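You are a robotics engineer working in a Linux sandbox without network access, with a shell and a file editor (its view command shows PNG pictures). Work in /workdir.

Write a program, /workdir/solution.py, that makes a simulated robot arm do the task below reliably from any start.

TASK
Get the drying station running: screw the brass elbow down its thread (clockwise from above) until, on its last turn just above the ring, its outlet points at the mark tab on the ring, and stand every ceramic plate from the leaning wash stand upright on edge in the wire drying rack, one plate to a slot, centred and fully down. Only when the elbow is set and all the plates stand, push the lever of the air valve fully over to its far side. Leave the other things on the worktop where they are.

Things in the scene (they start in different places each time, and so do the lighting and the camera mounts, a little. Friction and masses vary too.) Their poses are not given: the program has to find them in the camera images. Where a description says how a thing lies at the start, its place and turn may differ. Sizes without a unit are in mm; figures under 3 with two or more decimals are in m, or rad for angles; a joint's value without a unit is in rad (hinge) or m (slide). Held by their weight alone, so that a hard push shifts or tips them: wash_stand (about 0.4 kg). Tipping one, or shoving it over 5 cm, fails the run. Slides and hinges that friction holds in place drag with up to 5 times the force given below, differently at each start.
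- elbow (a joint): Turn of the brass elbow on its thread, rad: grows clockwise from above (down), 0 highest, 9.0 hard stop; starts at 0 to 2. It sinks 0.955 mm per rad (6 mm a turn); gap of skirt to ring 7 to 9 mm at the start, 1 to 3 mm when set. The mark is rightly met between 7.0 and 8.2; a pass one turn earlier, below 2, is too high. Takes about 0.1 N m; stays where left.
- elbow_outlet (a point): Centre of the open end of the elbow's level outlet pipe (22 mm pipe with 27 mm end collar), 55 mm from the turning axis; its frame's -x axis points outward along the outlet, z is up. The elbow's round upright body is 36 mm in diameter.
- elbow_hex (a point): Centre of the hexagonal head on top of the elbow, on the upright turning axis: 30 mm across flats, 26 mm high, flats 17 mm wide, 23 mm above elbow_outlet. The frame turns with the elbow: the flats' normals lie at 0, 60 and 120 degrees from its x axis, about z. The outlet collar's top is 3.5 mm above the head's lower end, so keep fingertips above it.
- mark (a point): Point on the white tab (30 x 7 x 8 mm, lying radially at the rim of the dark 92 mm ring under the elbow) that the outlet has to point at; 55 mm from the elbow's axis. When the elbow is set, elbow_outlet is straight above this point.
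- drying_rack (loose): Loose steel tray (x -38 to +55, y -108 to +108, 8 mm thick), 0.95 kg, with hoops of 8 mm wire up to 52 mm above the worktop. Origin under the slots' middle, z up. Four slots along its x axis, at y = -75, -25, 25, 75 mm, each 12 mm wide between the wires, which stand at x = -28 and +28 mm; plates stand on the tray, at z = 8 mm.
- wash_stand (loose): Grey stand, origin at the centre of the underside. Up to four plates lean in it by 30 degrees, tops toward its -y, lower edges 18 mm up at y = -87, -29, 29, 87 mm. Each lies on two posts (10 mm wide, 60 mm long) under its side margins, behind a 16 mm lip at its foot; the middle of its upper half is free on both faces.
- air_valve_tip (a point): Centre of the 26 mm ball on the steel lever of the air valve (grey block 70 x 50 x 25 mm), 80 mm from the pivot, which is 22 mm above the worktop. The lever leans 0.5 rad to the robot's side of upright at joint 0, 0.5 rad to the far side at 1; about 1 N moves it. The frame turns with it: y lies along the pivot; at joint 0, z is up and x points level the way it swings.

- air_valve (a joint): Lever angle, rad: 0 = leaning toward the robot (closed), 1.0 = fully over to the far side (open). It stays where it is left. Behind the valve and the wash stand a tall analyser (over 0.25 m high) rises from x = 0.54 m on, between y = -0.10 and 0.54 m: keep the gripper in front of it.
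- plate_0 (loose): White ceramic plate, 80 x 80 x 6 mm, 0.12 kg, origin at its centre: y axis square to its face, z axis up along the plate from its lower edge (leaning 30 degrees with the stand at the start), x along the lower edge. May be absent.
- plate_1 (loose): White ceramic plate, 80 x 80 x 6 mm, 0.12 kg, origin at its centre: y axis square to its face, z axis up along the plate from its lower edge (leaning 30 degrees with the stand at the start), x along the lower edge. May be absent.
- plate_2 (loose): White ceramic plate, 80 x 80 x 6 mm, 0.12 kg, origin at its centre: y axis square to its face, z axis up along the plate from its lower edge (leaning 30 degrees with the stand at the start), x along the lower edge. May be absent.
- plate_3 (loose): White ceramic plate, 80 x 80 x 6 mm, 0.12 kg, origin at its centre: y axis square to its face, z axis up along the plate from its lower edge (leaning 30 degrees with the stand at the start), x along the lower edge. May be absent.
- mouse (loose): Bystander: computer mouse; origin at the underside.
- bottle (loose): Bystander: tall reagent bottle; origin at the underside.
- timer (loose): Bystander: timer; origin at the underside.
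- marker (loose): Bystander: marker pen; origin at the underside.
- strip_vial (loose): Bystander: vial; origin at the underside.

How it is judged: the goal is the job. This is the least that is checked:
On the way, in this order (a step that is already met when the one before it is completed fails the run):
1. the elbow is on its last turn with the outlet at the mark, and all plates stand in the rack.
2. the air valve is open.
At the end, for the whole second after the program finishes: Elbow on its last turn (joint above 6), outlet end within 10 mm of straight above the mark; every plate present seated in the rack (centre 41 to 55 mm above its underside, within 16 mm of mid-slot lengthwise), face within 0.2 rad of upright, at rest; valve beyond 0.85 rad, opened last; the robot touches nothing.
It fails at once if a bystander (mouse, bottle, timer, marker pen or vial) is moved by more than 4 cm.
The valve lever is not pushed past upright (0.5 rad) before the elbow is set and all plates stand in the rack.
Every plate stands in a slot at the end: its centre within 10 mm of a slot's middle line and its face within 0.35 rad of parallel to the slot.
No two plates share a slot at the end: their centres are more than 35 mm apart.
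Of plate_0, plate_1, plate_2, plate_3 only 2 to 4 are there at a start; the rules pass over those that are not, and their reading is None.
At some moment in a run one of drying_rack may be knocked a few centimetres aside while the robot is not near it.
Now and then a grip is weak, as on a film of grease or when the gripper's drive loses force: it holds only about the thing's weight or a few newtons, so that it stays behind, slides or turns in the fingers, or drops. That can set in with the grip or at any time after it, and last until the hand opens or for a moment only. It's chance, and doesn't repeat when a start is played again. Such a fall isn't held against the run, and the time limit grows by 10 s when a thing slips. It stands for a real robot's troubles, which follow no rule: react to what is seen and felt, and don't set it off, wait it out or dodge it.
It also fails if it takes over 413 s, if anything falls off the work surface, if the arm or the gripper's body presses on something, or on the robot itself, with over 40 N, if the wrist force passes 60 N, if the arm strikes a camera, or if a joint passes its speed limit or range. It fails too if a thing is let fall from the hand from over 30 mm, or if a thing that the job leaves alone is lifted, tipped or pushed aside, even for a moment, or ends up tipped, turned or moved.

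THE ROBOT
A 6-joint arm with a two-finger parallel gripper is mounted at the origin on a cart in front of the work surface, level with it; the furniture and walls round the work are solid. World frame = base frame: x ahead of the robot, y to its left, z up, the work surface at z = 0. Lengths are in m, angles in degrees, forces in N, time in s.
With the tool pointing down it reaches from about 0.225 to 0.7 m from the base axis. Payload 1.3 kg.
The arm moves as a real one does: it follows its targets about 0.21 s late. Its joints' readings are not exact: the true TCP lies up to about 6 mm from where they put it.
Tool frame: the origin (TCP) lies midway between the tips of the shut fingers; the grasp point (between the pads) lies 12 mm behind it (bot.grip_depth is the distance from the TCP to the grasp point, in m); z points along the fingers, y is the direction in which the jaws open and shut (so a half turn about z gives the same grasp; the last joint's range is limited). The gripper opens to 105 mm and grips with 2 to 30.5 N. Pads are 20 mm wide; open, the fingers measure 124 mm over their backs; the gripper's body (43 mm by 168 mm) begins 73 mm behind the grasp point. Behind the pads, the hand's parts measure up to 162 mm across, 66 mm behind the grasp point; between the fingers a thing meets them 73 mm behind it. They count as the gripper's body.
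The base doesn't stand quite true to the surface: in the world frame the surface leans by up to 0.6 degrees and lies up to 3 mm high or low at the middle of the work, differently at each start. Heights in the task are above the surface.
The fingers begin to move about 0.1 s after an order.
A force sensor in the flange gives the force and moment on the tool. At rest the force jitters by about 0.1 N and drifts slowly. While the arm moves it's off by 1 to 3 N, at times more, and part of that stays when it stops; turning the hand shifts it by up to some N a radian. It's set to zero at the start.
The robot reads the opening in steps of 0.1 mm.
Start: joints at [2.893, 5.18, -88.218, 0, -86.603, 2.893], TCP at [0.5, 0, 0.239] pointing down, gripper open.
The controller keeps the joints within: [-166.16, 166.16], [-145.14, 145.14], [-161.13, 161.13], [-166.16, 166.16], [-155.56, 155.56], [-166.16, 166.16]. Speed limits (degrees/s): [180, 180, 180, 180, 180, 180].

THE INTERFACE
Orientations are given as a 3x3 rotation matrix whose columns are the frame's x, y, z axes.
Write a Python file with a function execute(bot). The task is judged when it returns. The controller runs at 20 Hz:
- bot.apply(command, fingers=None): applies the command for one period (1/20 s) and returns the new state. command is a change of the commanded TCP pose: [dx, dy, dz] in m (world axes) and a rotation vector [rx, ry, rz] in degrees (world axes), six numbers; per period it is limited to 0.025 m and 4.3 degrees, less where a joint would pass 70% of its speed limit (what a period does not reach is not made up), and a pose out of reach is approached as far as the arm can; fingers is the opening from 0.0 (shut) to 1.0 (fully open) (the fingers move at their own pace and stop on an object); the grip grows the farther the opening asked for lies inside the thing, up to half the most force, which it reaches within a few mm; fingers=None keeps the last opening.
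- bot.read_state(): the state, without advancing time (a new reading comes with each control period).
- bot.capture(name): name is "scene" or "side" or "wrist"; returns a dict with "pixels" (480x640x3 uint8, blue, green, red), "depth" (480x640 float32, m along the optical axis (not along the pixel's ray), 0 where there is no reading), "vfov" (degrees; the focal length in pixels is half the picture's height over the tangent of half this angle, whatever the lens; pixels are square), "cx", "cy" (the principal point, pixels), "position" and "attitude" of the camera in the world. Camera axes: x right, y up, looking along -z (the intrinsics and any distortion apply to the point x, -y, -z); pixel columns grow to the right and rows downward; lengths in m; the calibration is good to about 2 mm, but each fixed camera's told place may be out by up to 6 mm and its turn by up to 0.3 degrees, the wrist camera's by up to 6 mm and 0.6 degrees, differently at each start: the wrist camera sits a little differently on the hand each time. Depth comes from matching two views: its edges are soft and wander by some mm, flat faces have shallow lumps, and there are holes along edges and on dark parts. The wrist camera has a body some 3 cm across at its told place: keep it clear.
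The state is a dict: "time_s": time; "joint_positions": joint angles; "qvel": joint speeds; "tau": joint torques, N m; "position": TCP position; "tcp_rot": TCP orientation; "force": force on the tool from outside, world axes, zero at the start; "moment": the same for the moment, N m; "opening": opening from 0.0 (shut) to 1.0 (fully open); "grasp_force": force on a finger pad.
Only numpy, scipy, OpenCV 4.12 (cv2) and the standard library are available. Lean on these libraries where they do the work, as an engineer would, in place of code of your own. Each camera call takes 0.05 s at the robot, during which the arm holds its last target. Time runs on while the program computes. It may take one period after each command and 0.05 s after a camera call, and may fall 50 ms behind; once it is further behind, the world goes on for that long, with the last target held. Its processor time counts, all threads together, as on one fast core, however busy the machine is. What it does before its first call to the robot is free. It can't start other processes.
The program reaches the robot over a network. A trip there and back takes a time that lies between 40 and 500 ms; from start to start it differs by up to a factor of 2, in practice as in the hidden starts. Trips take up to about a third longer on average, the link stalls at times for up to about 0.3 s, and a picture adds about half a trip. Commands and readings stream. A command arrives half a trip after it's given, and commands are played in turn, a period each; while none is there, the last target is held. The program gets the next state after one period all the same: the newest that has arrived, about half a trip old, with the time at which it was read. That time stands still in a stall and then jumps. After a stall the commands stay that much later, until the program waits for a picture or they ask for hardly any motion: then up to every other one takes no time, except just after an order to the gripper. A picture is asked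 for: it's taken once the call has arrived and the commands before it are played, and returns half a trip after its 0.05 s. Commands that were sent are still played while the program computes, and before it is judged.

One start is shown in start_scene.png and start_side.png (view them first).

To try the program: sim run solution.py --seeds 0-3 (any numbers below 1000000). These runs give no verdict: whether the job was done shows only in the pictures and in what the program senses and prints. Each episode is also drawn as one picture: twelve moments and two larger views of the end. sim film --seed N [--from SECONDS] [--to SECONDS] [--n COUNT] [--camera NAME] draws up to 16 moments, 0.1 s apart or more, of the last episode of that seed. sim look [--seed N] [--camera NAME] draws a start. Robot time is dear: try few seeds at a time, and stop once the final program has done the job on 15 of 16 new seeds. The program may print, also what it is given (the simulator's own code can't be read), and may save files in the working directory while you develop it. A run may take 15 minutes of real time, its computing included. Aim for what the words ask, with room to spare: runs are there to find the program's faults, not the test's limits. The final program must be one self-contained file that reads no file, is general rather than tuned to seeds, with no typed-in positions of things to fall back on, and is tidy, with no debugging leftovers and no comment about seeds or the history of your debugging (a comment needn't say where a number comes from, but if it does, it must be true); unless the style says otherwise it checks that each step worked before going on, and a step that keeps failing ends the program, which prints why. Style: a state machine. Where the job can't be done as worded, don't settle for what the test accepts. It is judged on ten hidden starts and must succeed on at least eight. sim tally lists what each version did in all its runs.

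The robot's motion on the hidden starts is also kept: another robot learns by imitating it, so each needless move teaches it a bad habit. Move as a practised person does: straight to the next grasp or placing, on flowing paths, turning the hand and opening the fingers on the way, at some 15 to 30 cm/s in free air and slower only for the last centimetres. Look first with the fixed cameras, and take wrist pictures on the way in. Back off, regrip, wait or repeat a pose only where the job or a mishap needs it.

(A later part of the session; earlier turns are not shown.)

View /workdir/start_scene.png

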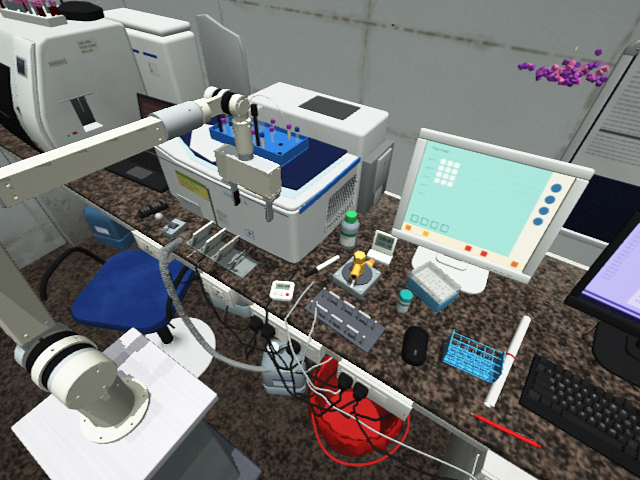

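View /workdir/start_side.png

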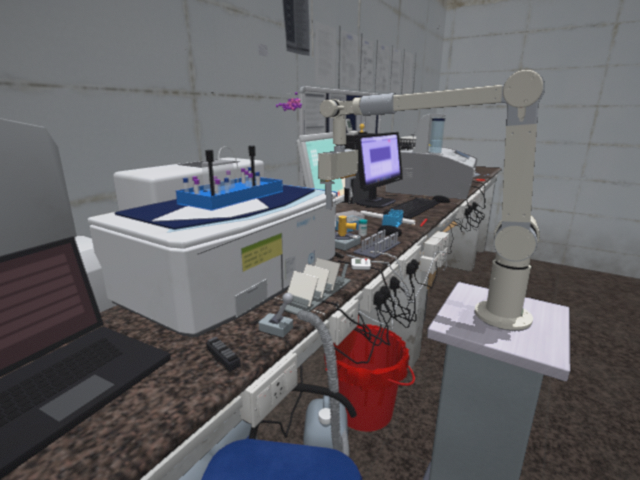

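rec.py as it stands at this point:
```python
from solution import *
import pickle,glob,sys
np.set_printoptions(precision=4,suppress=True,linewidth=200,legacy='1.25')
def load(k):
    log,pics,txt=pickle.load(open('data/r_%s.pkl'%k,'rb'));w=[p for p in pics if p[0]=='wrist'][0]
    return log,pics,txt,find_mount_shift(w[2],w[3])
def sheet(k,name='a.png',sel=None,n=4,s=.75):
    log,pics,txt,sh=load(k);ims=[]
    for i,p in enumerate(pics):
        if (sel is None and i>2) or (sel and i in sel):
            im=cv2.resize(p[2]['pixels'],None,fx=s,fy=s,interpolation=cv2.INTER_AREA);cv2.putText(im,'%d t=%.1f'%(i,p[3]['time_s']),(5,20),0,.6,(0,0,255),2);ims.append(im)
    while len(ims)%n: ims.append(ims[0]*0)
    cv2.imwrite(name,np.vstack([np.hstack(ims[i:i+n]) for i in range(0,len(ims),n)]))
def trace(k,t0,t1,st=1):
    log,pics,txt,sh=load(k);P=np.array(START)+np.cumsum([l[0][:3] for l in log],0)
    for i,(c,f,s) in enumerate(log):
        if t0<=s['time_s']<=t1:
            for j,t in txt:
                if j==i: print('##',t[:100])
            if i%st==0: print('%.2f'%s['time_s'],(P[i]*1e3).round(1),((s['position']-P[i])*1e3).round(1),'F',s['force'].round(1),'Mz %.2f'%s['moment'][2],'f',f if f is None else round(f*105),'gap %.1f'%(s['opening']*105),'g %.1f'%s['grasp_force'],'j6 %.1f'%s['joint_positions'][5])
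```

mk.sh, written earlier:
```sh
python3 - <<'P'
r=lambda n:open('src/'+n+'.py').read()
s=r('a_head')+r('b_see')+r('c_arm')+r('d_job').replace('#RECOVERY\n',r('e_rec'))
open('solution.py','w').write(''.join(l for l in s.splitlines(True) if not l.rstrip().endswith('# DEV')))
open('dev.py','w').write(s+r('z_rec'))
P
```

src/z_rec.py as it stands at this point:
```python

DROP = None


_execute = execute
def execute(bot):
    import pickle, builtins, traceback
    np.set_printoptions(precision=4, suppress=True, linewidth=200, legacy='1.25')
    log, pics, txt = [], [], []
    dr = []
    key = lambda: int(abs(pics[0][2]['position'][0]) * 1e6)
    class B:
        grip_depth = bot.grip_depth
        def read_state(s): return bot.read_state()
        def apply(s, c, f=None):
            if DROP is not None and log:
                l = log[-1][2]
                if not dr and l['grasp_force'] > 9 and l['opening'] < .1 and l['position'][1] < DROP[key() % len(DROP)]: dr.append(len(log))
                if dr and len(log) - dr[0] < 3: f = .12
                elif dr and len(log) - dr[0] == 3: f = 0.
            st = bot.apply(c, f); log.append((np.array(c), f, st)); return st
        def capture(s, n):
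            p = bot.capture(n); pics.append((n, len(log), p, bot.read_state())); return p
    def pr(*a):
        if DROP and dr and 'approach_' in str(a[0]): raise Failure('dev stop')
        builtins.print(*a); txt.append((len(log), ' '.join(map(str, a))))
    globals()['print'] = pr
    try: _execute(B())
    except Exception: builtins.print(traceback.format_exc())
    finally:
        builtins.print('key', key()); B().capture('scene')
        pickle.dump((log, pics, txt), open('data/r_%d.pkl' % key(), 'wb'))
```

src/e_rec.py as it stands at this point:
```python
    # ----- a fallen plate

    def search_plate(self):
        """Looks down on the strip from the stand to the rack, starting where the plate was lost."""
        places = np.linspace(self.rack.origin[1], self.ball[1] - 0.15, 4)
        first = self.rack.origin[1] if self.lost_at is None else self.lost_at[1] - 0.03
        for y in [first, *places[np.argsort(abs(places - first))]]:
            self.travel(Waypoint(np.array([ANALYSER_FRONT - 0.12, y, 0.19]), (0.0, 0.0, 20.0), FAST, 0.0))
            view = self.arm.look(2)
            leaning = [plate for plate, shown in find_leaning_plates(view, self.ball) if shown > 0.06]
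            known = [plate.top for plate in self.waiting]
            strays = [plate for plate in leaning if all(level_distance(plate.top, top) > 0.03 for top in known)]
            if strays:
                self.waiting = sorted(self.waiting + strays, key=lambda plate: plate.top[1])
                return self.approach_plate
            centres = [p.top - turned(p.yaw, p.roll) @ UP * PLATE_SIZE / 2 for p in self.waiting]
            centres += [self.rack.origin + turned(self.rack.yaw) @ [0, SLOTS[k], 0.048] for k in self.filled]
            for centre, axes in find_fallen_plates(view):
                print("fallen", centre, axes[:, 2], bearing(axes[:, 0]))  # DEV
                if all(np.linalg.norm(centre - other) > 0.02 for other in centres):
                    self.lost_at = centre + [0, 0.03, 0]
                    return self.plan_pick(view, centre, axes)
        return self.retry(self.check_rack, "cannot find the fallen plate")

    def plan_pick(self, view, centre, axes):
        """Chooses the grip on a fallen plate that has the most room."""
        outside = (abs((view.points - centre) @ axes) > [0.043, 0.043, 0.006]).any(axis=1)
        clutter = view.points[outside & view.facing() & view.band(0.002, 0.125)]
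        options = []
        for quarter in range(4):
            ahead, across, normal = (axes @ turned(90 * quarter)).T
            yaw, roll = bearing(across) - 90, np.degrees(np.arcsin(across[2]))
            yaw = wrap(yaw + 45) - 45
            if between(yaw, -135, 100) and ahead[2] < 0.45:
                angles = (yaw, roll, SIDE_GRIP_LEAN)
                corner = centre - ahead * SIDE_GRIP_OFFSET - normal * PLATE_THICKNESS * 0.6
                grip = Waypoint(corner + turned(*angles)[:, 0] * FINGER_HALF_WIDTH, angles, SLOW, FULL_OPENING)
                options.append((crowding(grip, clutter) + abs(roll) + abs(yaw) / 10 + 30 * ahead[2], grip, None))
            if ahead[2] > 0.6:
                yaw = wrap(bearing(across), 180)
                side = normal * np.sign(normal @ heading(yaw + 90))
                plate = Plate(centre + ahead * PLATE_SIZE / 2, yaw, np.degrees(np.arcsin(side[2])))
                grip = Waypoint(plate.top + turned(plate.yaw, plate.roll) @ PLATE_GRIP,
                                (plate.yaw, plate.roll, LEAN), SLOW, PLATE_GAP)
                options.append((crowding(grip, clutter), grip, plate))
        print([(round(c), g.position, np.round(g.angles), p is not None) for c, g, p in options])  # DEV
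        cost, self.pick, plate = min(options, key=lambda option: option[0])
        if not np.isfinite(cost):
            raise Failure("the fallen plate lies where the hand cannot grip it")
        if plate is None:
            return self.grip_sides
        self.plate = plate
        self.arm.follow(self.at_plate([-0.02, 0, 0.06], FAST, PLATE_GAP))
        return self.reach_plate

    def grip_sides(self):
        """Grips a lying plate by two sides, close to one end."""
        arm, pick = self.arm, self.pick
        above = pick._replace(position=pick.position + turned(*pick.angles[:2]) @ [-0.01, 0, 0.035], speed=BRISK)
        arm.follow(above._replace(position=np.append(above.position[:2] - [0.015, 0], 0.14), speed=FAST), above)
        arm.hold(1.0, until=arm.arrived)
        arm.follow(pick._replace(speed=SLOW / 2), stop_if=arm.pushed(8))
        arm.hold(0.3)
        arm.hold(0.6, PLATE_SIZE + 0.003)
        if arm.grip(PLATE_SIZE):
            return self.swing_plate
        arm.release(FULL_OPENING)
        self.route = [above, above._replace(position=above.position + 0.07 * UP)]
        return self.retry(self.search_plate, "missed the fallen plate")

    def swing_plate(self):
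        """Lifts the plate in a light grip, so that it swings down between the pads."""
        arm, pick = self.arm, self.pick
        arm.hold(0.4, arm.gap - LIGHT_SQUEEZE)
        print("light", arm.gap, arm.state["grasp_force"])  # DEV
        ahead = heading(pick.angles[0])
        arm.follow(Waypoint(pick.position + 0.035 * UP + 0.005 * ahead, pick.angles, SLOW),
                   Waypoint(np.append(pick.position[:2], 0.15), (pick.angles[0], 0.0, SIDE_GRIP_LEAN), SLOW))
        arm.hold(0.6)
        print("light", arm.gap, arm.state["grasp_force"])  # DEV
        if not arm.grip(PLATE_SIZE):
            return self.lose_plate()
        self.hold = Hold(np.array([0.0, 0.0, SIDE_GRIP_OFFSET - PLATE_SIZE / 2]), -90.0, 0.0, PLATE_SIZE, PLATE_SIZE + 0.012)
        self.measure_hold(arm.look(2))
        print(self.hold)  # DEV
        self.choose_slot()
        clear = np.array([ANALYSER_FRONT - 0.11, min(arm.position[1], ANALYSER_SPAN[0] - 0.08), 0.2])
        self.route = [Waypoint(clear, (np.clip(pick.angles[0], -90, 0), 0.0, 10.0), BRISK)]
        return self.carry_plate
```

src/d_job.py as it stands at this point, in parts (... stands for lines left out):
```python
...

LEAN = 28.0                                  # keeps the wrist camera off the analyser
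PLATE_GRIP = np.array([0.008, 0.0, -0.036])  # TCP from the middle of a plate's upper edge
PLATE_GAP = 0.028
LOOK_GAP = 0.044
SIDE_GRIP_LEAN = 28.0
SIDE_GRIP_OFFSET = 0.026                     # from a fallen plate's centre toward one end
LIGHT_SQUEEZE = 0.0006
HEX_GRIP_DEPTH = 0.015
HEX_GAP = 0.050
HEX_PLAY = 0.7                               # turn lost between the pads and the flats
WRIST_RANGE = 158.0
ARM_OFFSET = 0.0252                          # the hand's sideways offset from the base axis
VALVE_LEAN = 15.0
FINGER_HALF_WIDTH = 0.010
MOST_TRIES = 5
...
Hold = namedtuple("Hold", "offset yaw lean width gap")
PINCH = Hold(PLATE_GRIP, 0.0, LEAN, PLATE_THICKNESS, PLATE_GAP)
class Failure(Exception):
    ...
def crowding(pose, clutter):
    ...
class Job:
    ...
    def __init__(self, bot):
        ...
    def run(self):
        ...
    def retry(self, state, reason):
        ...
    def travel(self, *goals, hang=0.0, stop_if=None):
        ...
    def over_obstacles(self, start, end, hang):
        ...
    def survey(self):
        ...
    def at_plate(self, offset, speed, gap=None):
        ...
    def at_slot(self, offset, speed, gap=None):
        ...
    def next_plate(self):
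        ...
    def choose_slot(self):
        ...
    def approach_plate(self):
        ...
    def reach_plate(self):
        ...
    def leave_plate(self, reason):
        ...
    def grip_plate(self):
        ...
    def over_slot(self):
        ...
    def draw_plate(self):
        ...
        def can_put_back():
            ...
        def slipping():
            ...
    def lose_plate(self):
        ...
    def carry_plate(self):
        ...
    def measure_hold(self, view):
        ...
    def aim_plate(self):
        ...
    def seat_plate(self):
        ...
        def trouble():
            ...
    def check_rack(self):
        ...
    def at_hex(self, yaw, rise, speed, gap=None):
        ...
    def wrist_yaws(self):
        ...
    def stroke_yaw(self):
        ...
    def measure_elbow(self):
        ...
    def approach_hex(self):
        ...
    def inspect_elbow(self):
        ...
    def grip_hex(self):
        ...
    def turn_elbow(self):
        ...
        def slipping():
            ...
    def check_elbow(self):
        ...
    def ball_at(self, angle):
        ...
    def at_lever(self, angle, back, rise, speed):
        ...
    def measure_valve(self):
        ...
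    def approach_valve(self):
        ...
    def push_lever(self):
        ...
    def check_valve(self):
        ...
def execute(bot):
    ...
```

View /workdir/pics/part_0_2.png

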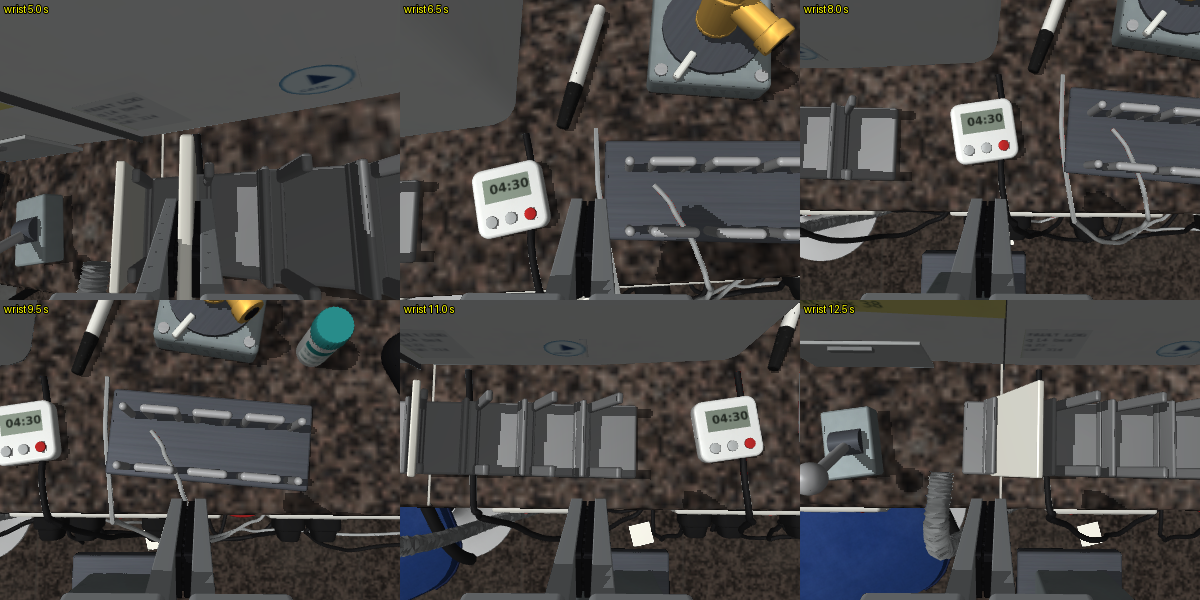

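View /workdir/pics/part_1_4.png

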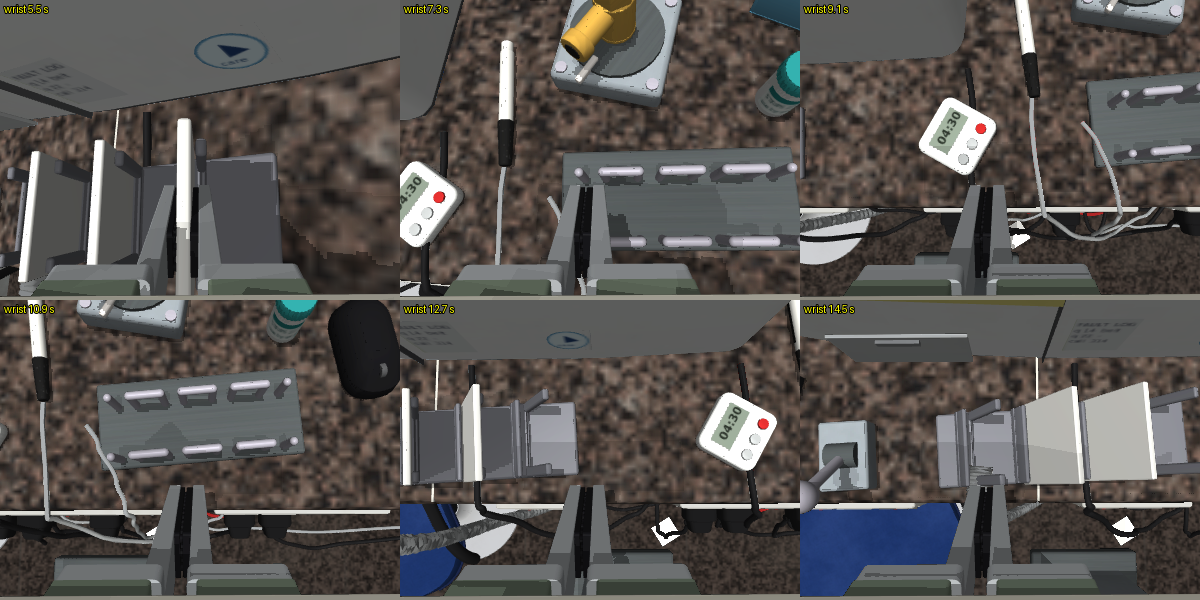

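```bash
cd /workdir; python3 - <<'E'
s=open('src/z_rec.py').read()
s=s.replace("pics.append((n, len(log), p, bot.read_state()))","pics.append((n, len(log), p, bot.read_state())) if len(pics) < 26 else None")
s=s.replace("'approach_' in str(a[0])","('approach_' in str(a[0]) or 'cannot find' in str(a[-1]))")
open('src/z_rec.py','w').write(s)
s=open('src/e_rec.py').read()
s=s.replace("print([(round(c),","print([(np.round(c),")
open('src/e_rec.py','w').write(s)
E
sh mk.sh; sed 's/^DROP = None/DROP = [0.08, 0.03, -0.02]/' dev.py | python3 -c "
import sys
s=sys.stdin.read()
s=s.replace('''        arm.hold(0.6, PLATE_SIZE + 0.003)
''','''        arm.hold(0.6, PLATE_SIZE + 0.003)
        for g in list(np.arange(81,76,-.25))+list(np.arange(76,81,.25)):
            arm.hold(0.4,g/1000);print(g,round(arm.gap*1e3,1),round(arm.state['grasp_force'],1),end=' | ') if 0 else print(g,round(arm.gap*1e3,1),round(arm.state['grasp_force'],1))
        raise Failure('x')
''')
print(s)" > drop.py; sim run drop.py --seeds 5 | tail -50 | tr '\n' '|' | tr -s ' '
```

```text
 SLIP [ 0.4872 -0.194 0.1488] [ 0.4857 -0.0757 0.1505] 0.009624500285551112 0.10799935553222895| setback: the plate slipped out| 5.5 s search_plate| fallen [ 0.5008 -0.1513 0.0155] [-0.0732 -0.1907 0.9789] 5.729778909568488| [(303.0, array([ 0.4841, -0.153 , 0.0142]), array([ 7., 10., 28.]), False), (20.0, array([ 0.5027, -0.1672, 0.0119]), array([96., -5., 28.]), False), (inf, array([ 0.4985, -0.134 , 0.0214]), array([-84., 5., 28.]), False)]| 7.4 s grip_sides| 81.0 81.2 0.0| 80.75 80.7 0.0| 80.5 80.5 0.0| 80.25 80.3 0.0| 80.0 80.0 0.1| 79.75 79.8 2.4| 79.5 79.7 5.4| 79.25 79.6 6.8| 79.0 79.3 10.6| 78.75 79.1 14.2| 78.5 79.1 15.3| 78.25 79.1 15.3| 78.0 79.1 15.3| 77.75 79.1 15.3| 77.5 79.1 15.3| 77.25 79.1 15.3| 77.0 79.1 15.3| 76.75 79.1 15.3| 76.5 79.1 15.3| 76.25 79.1 15.3| 76.0 79.1 15.3| 76.25 79.1 15.3| 76.5 79.1 15.3| 76.75 79.1 15.3| 77.0 79.1 15.3| 77.25 79.1 15.3| 77.5 79.1 15.3| 77.75 79.1 15.3| 78.0 79.1 15.3|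 78.25 79.1 15.3| 78.5 79.1 15.3| 78.75 79.1 15.2| 79.0 79.2 12.5| 79.25 79.3 9.7| 79.5 79.6 6.7| 79.75 79.7 4.4| 80.0 79.9 0.4| 80.25 80.1 0.0| 80.5 80.3 0.0| 80.75 80.6 0.0| stopped: x| key 42442|seed 5 drawn, picture: /workdir/pics/film_38_5.png|1 run|
```

```bash
cd /workdir; python3 - <<'E'
s=open('src/e_rec.py').read()
s=s.replace("arm.hold(0.4, arm.gap - LIGHT_SQUEEZE)","arm.hold(0.4, PLATE_SIZE - LIGHT_SQUEEZE)")
s=s.replace("between(yaw, -135, 100)","between(yaw, -125, 60)").replace("yaw = wrap(yaw + 45) - 45","yaw = wrap(yaw)")
open('src/e_rec.py','w').write(s)
s=open('src/d_job.py').read()
s=s.replace("LIGHT_SQUEEZE = 0.0006","LIGHT_SQUEEZE = 0.0002 ")
open('src/d_job.py','w').write(s)
E
sh mk.sh; sed 's/^DROP = None/DROP = [0.08, 0.03, -0.02]/' dev.py > drop.py;  sim run drop.py --seeds 1,5 > run.log; cat run.log
```

```text
seed 1: ran (49.28 s, 0.22 s of it while the program computed)
  peaks (forces smoothed over 0.04 s; joint_speed as a share of its limit): {'wrist_N': 35.12, 'joint_speed': 0.56}
  printed:
       0.0 s  survey
       0.0 s  approach_plate
    [(array([0.455 , 0.1232, 0.0896]), -0.2, 0.077), (array([0.4549, 0.1806, 0.0885]), -0.2, 0.053), (array([0.4545, 0.2959, 0.087 ]), 0.5, 0.076)]
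       2.4 s  reach_plate
       3.4 s  grip_plate
       4.0 s  draw_plate
    SLIP [ 0.4498 -0.2169  0.1531] [ 0.4545 -0.111   0.1535] 0.009624500285551112 0.04667745321057737
              setback: the plate slipped out
       5.9 s  search_plate
    fallen [ 0.5516 -0.1805  0.0105] [0.0898 0.0175 0.9958] 60.132658306502115
    [(2069.0, array([ 0.5431, -0.1956,  0.0132]), array([60.,  4., 28.]), False), (inf, array([ 0.56  , -0.1659,  0.0101]), array([-120.,   -4.,   28.]), False), (inf, array([ 0.5366, -0.1717,  0.0134]), array([-30.,  -3.,  28.]), False)]
       6.9 s  grip_sides
              setback: missed the fallen plate
      11.2 s  search_plate
    fallen [ 0.5511 -0.1815  0.0101] [0.0923 0.0068 0.9957] 58.88409206837713
    [(3120.0, array([ 0.5423, -0.1964,  0.0126]), array([59.,  4., 28.]), False), (inf, array([ 0.5599, -0.167 ,  0.0098]), array([-121.,   -4.,   28.]), False), (inf, array([ 0.5363, -0.1724,  0.0132]), array([-31.,  -3.,  28.]), False)]
      13.1 s  grip_sides
              setback: missed the fallen plate
      17.4 s  search_plate
    fallen [ 0.5515 -0.1813  0.0101] [0.091  0.0053 0.9958] 58.78653987397333
    [(3196.0, array([ 0.5426, -0.1962,  0.0126]), array([59.,  4., 28.]), False), (inf, array([ 0.5603, -0.1669,  0.0099]), array([-121.,   -4.,   28.]), False), (inf, array([ 0.5367, -0.1722,  0.0132]), array([-31.,  -3.,  28.]), False)]
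      19.4 s  grip_sides
              setback: missed the fallen plate
      23.6 s  search_plate
    fallen [ 0.5518 -0.1815  0.0101] [0.094  0.0035 0.9956] 58.637607142349154
    [(3440.0, array([ 0.5429, -0.1963,  0.0125]), array([58.,  4., 28.]), False), (inf, array([ 0.5607, -0.167 ,  0.0098]), array([-122.,   -4.,   28.]), False), (inf, array([ 0.537 , -0.1723,  0.0132]), array([-31.,  -3.,  28.]), False)]
      25.6 s  grip_sides
              setback: missed the fallen plate
      30.0 s  search_plate
    fallen [ 0.5515 -0.1796  0.0094] [0.0965 0.007  0.9953] 57.672831393907536
    [(680.0, array([ 0.5423, -0.1943,  0.012 ]), array([57.,  4., 28.]), False), (inf, array([ 0.5606, -0.1653,  0.009 ]), array([-123.,   -4.,   28.]), False), (inf, array([ 0.5369, -0.1701,  0.0126]), array([-32.,  -3.,  28.]), False)]
      32.9 s  grip_sides
      37.6 s  swing_plate
    light 0.07945559680182752 16.001639336629694
    light 0.07988335237007424 4.000084327999502
    Hold(offset=array([ 0.    , -0.0077, -0.0239]), yaw=-90.0, lean=-8.9842116886217, width=0.08, gap=0.092)
      41.7 s  carry_plate
      44.0 s  aim_plate
    Rack(origin=array([ 0.4235, -0.299 ,  0.005 ]), yaw=0.5364672509353737) True Hold(offset=array([ 0.    , -0.0089, -0.0226]), yaw=-90.0, lean=-6.178804739776533, width=0.08, gap=0.092) 1 15.188282094386523
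      44.3 s  seat_plate
    [-11.5478   2.3397  12.3156] [ 0.0009 -0.0014  0.0046] 15.165008999136395
    stopped: dev stop
    key 58106
seed 5: stopped at 18.54 s: the force at the wrist passed 60 N (18.54 s, 0.32 s of it while the program computed)
  peaks (forces smoothed over 0.04 s; joint_speed as a share of its limit): {'wrist_N': 60.37, 'joint_speed': 0.42}
  printed:
       0.0 s  survey
       0.0 s  approach_plate
    [(array([0.4747, 0.081 , 0.0876]), 1.5, 0.078), (array([0.4733, 0.1388, 0.087 ]), 1.1, 0.043), (array([0.4714, 0.1965, 0.0867]), 1.1, 0.08), (array([0.4698, 0.2548, 0.0865]), 2.0, 0.078)]
       2.3 s  reach_plate
       3.4 s  grip_plate
       3.9 s  draw_plate
    SLIP [ 0.4872 -0.194   0.1488] [ 0.486  -0.08    0.1506] 0.010480011422044546 0.03149816343920975
              setback: the plate slipped out
       5.6 s  search_plate
    fallen [ 0.4976 -0.1525  0.0121] [-0.071  -0.2022  0.9768] 8.68851620749437
    [(302.0, array([ 0.4812, -0.155 ,  0.0105]), array([10., 11., 28.]), False), (inf, array([ 0.4944, -0.1354,  0.0181]), array([-81.,   6.,  28.]), False)]
       8.9 s  grip_sides
              setback: missed the fallen plate
      13.8 s  search_plate
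    fallen [ 0.4852 -0.1239  0.0121] [-0.0103 -0.2597  0.9656] 87.42140682699154
    [(inf, array([ 0.4859, -0.1067,  0.0201]), array([-93.,  -0.,  28.]), False), (30.0, array([ 0.468 , -0.1234,  0.0132]), array([-3., 15., 28.]), False)]
      15.5 s  grip_sides
    key 42442
seed 1 drawn, picture: /workdir/pics/film_40_1.png
seed 5 drawn, picture: /workdir/pics/film_40_5.png
2 run
```

```bash
cd /workdir; sim film --seed 5 --from 12 --to 18.5 --n 9 --camera scene;sim film --seed 1 --from 41 --to 49 --n 12 --camera wrist; python3 -c "
from rec import *
sheet(42442,'a.png',(4,5,6,7));sheet(58106,'b.png',(4,8,9,10))
cv2.imwrite('a.png',np.vstack([cv2.imread('a.png'),cv2.imread('b.png')]));trace(42442,15.5,19,2);trace(58106,44.5,48,3)"
```

View /workdir/a.png

View /workdir/pics/film_40_5.png

View /workdir/pics/film_40_1.png

```text
picture: /workdir/pics/part_2_5.png
picture: /workdir/pics/part_3_1.png
15.56 [ 502.7 -167.2   11.9] [ 0.   0.  -0.5] F [-2.1 -7.3 -1.1] Mz 0.20 f 79 gap 79.5 g 8.6 j6 -136.4
15.66 [ 502.7 -167.2   11.9] [ 0.  -0.  -0.5] F [-2.  -7.4 -1.3] Mz 0.22 f 79 gap 79.5 g 8.6 j6 -136.4
15.75 [ 502.7 -167.2   11.9] [ 0.  -0.  -0.5] F [-2.3 -7.5 -1.2] Mz 0.22 f 79 gap 79.3 g 10.6 j6 -136.4
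## 79.0 79.3 10.6
15.86 [ 502.7 -167.2   11.9] [ 0.   0.  -0.5] F [-1.9 -7.6 -1.2] Mz 0.22 f 79 gap 79.2 g 11.6 j6 -136.4
15.95 [ 502.7 -167.2   11.9] [ 0.   0.  -0.5] F [-2.2 -7.4 -1.2] Mz 0.22 f 79 gap 79.2 g 11.7 j6 -136.4
16.05 [ 502.7 -167.2   11.9] [ 0.   0.  -0.5] F [-2.1 -7.5 -1.3] Mz 0.23 f 79 gap 79.2 g 11.7 j6 -136.4
16.16 [ 502.7 -167.2   11.9] [ 0.   0.  -0.5] F [-2.1 -7.5 -1.1] Mz 0.21 f 79 gap 79.1 g 14.2 j6 -136.4
## 78.75 79.1 14.2
16.26 [ 502.7 -167.2   11.9] [ 0.   0.  -0.5] F [-1.9 -7.5 -1.3] Mz 0.20 f 78 gap 79.1 g 15.2 j6 -136.4
16.35 [ 502.7 -167.2   11.9] [ 0.   0.  -0.5] F [-2.  -7.6 -1.2] Mz 0.20 f 78 gap 79.1 g 15.2 j6 -136.4
16.44 [ 502.7 -167.2   11.9] [ 0.   0.  -0.5] F [-2.1 -7.5 -1.2] Mz 0.20 f 78 gap 79.1 g 15.2 j6 -136.4
16.54 [ 502.7 -167.2   11.9] [ 0.   0.  -0.5] F [-1.9 -7.5 -1.2] Mz 0.22 f 78 gap 79.1 g 15.3 j6 -136.4
## 78.5 79.1 15.3
16.66 [ 502.7 -167.2   11.9] [ 0.   0.  -0.5] F [-2.1 -7.5 -1.2] Mz 0.19 f 78 gap 79.1 g 15.3 j6 -136.4
16.75 [ 502.7 -167.2   11.9] [ 0.   0.  -0.5] F [-2.2 -7.5 -1.2] Mz 0.22 f 78 gap 79.1 g 15.3 j6 -136.4
16.84 [ 502.7 -167.2   11.9] [ 0.  -0.  -0.5] F [-2.  -7.3 -1.2] Mz 0.22 f 78 gap 79.1 g 15.3 j6 -136.4
16.94 [ 502.7 -167.2   11.9] [ 0.   0.  -0.5] F [-2.2 -7.3 -1.3] Mz 0.21 f 78 gap 79.1 g 15.3 j6 -136.4
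## 78.25 79.1 15.3
17.05 [ 502.7 -167.2   11.9] [ 0.  -0.  -0.5] F [-1.9 -7.6 -1.3] Mz 0.20 f 78 gap 79.1 g 15.3 j6 -136.4
17.16 [ 502.7 -167.2   11.9] [ 0.   0.  -0.5] F [-2.  -7.4 -1. ] Mz 0.21 f 78 gap 79.1 g 15.3 j6 -136.4
17.25 [ 502.7 -167.2   11.9] [ 0.  -0.  -0.5] F [-2.  -7.6 -1. ] Mz 0.20 f 78 gap 79.1 g 15.3 j6 -136.4
17.35 [ 502.7 -167.2   11.9] [ 0.   0.  -0.5] F [-2.1 -7.5 -1.3] Mz 0.21 f 78 gap 79.1 g 15.3 j6 -136.4
## 78.0 79.1 15.3
17.45 [ 502.7 -167.2   11.9] [ 0.  -0.  -0.5] F [-2.  -7.6 -1.3] Mz 0.21 f 78 gap 79.1 g 15.3 j6 -136.4
17.56 [ 502.7 -167.2   11.9] [ 0.   0.  -0.5] F [-1.9 -7.5 -1.2] Mz 0.20 f 78 gap 79.1 g 15.3 j6 -136.4
17.65 [ 502.7 -167.2   11.9] [ 0.   0.  -0.5] F [-2.2 -7.5 -1.3] Mz 0.22 f 78 gap 79.1 g 15.3 j6 -136.4
17.75 [ 502.7 -167.2   11.9] [ 0.   0.  -0.5] F [-1.8 -7.5 -1.5] Mz 0.21 f 78 gap 79.1 g 15.3 j6 -136.4
## 77.75 79.1 15.3
17.85 [ 502.7 -167.2   11.9] [ 0.  -0.  -0.5] F [-2.  -7.5 -1. ] Mz 0.19 f 78 gap 79.1 g 15.3 j6 -136.4
17.96 [ 502.7 -167.2   11.9] [ 0.  -0.  -0.5] F [-2.1 -7.6 -1.4] Mz 0.21 f 78 gap 79.1 g 15.3 j6 -136.4
18.05 [ 502.7 -167.2   11.9] [ 0.   0.  -0.5] F [-1.8 -7.3 -1. ] Mz 0.20 f 78 gap 79.1 g 15.3 j6 -136.4
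18.15 [ 502.7 -167.2   11.9] [ 0.   0.  -0.5] F [-2.1 -7.6 -1.3] Mz 0.21 f 78 gap 79.1 g 15.3 j6 -136.4
## 77.5 79.1 15.3
18.24 [ 502.7 -167.2   11.9] [ 0.   0.  -0.5] F [-2.1 -7.4 -1.2] Mz 0.20 f 77 gap 79.1 g 15.3 j6 -136.4
18.36 [ 502.7 -167.2   11.9] [ 0.  -0.  -0.5] F [-2.1 -7.5 -1.5] Mz 0.21 f 77 gap 79.1 g 15.3 j6 -136.4
18.46 [ 502.7 -167.2   11.9] [ 0.  -0.  -0.5] F [-1.9 -7.4 -1.3] Mz 0.21 f 77 gap 79.1 g 15.3 j6 -136.4
18.54 [ 502.7 -167.2   11.9] [ 0.  -0.  -0.5] F [-2.  -7.5 -1.3] Mz 0.21 f 77 gap 79.1 g 15.3 j6 -136.4
## 77.25 79.1 15.3
18.66 [ 502.7 -167.2   11.9] [ 0.   0.  -0.5] F [-2.1 -7.6 -1.2] Mz 0.21 f 77 gap 79.1 g 15.3 j6 -136.4
18.76 [ 502.7 -167.2   11.9] [ 0.   0.  -0.5] F [-2.  -7.7 -1.2] Mz 0.22 f 77 gap 79.1 g 15.3 j6 -136.4
18.85 [ 502.7 -167.2   11.9] [ 0.  -0.  -0.5] F [-2.1 -7.4 -1.2] Mz 0.20 f 77 gap 79.1 g 15.3 j6 -136.4
18.95 [ 502.7 -167.2   11.9] [ 0.   0.  -0.5] F [-2.2 -7.4 -1.3] Mz 0.22 f 77 gap 79.1 g 15.3 j6 -136.4
## 77.0 79.1 15.3
44.59 [ 434.3 -291.5  159.9] [ 5.7 22.9  5.6] F [-6.9  0.6 -1.5] Mz -0.11 f None gap 78.7 g 15.2 j6 55.9
44.76 [ 428.6 -314.   154.6] [10.7 43.   9.7] F [-7.2  1.3 -1.9] Mz -0.12 f None gap 78.7 g 15.2 j6 55.8
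44.89 [ 424.5 -330.   147.9] [12.2 48.3 13.9] F [-6.6  0.8 -1. ] Mz -0.11 f None gap 78.7 g 15.2 j6 54.9
45.06 [ 423.8 -332.9  138. ] [ 7.6 29.7 18.6] F [-7.2  0.9 -1.8] Mz -0.12 f None gap 78.7 g 15.2 j6 53.1
45.19 [ 423.8 -332.9  127.5] [ 3.6 13.5 23.8] F [-7.3  1.5 -1.2] Mz -0.11 f None gap 78.7 g 15.2 j6 51.7
45.34 [ 423.8 -332.9  117. ] [ 1.6  3.5 26.8] F [-6.9  1.1 -0.9] Mz -0.11 f None gap 78.7 g 15.2 j6 50.9
45.51 [ 423.8 -332.9  106.5] [ 1.9 -0.2 27.9] F [-7.7  0.7 -0.9] Mz -0.12 f None gap 78.7 g 15.2 j6 50.5
45.66 [ 423.8 -332.9   96. ] [ 0.8 -0.1 26.7] F [-7.1  0.4 -1.2] Mz -0.11 f None gap 78.7 g 15.2 j6 50.3
45.81 [ 423.8 -332.9   85.5] [ 0.4 -0.1 26.3] F [-7.3  0.6 -0.6] Mz -0.12 f None gap 78.7 g 15.2 j6 50.2
45.96 [ 423.8 -332.9   76.2] [ 0.1 -0.1 25. ] F [-7.4  1.  -0.8] Mz -0.13 f None gap 78.7 g 15.2 j6 50.1
46.11 [ 423.8 -332.9   71.4] [-0.  -0.3 20. ] F [-6.9  1.8 -1.2] Mz -0.11 f None gap 78.7 g 15.2 j6 50.0
46.26 [ 423.8 -332.9   70.4] [-0.1 -0.2 11.3] F [-7.3  0.7 -0.3] Mz -0.10 f None gap 78.7 g 15.2 j6 49.9
46.40 [ 423.8 -332.9   70.4] [-0.1  0.   4.6] F [-6.9  1.9  5.9] Mz -0.13 f None gap 78.7 g 15.2 j6 49.8
46.56 [ 423.8 -332.9   70.4] [ 0.6 -1.2  4.6] F [-10.2   1.2  10.5] Mz -0.05 f None gap 78.8 g 15.2 j6 49.8
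46.70 [ 423.8 -332.9   70.4] [ 0.8 -1.4  4.6] F [-11.    2.1  11.9] Mz -0.05 f None gap 78.8 g 15.2 j6 49.8
46.85 [ 423.8 -332.9   70.4] [ 0.9 -1.4  4.6] F [-11.3   2.4  12.2] Mz -0.04 f None gap 78.8 g 15.2 j6 49.8
46.99 [ 423.8 -332.9   70.4] [ 0.9 -1.4  4.6] F [-11.2   2.5  12.4] Mz -0.06 f None gap 78.8 g 15.2 j6 49.8
47.16 [ 423.8 -332.9   70.4] [ 0.9 -1.4  4.6] F [-11.4   2.6  12.5] Mz -0.04 f None gap 78.8 g 15.2 j6 49.8
47.30 [ 423.8 -332.9   70.4] [ 0.9 -1.4  4.6] F [-11.5   2.3  12.3] Mz -0.05 f None gap 78.8 g 15.2 j6 49.8
## [-11.5478   2.3397  12.3156] [ 0.0009 -0.0014  0.0046] 15.165008999136395
47.46 [ 423.8 -332.9   70.4] [ 0.9 -1.4  4.6] F [-11.3   2.5  12.8] Mz -0.04 f 92 gap 78.8 g 15.2 j6 49.8
```

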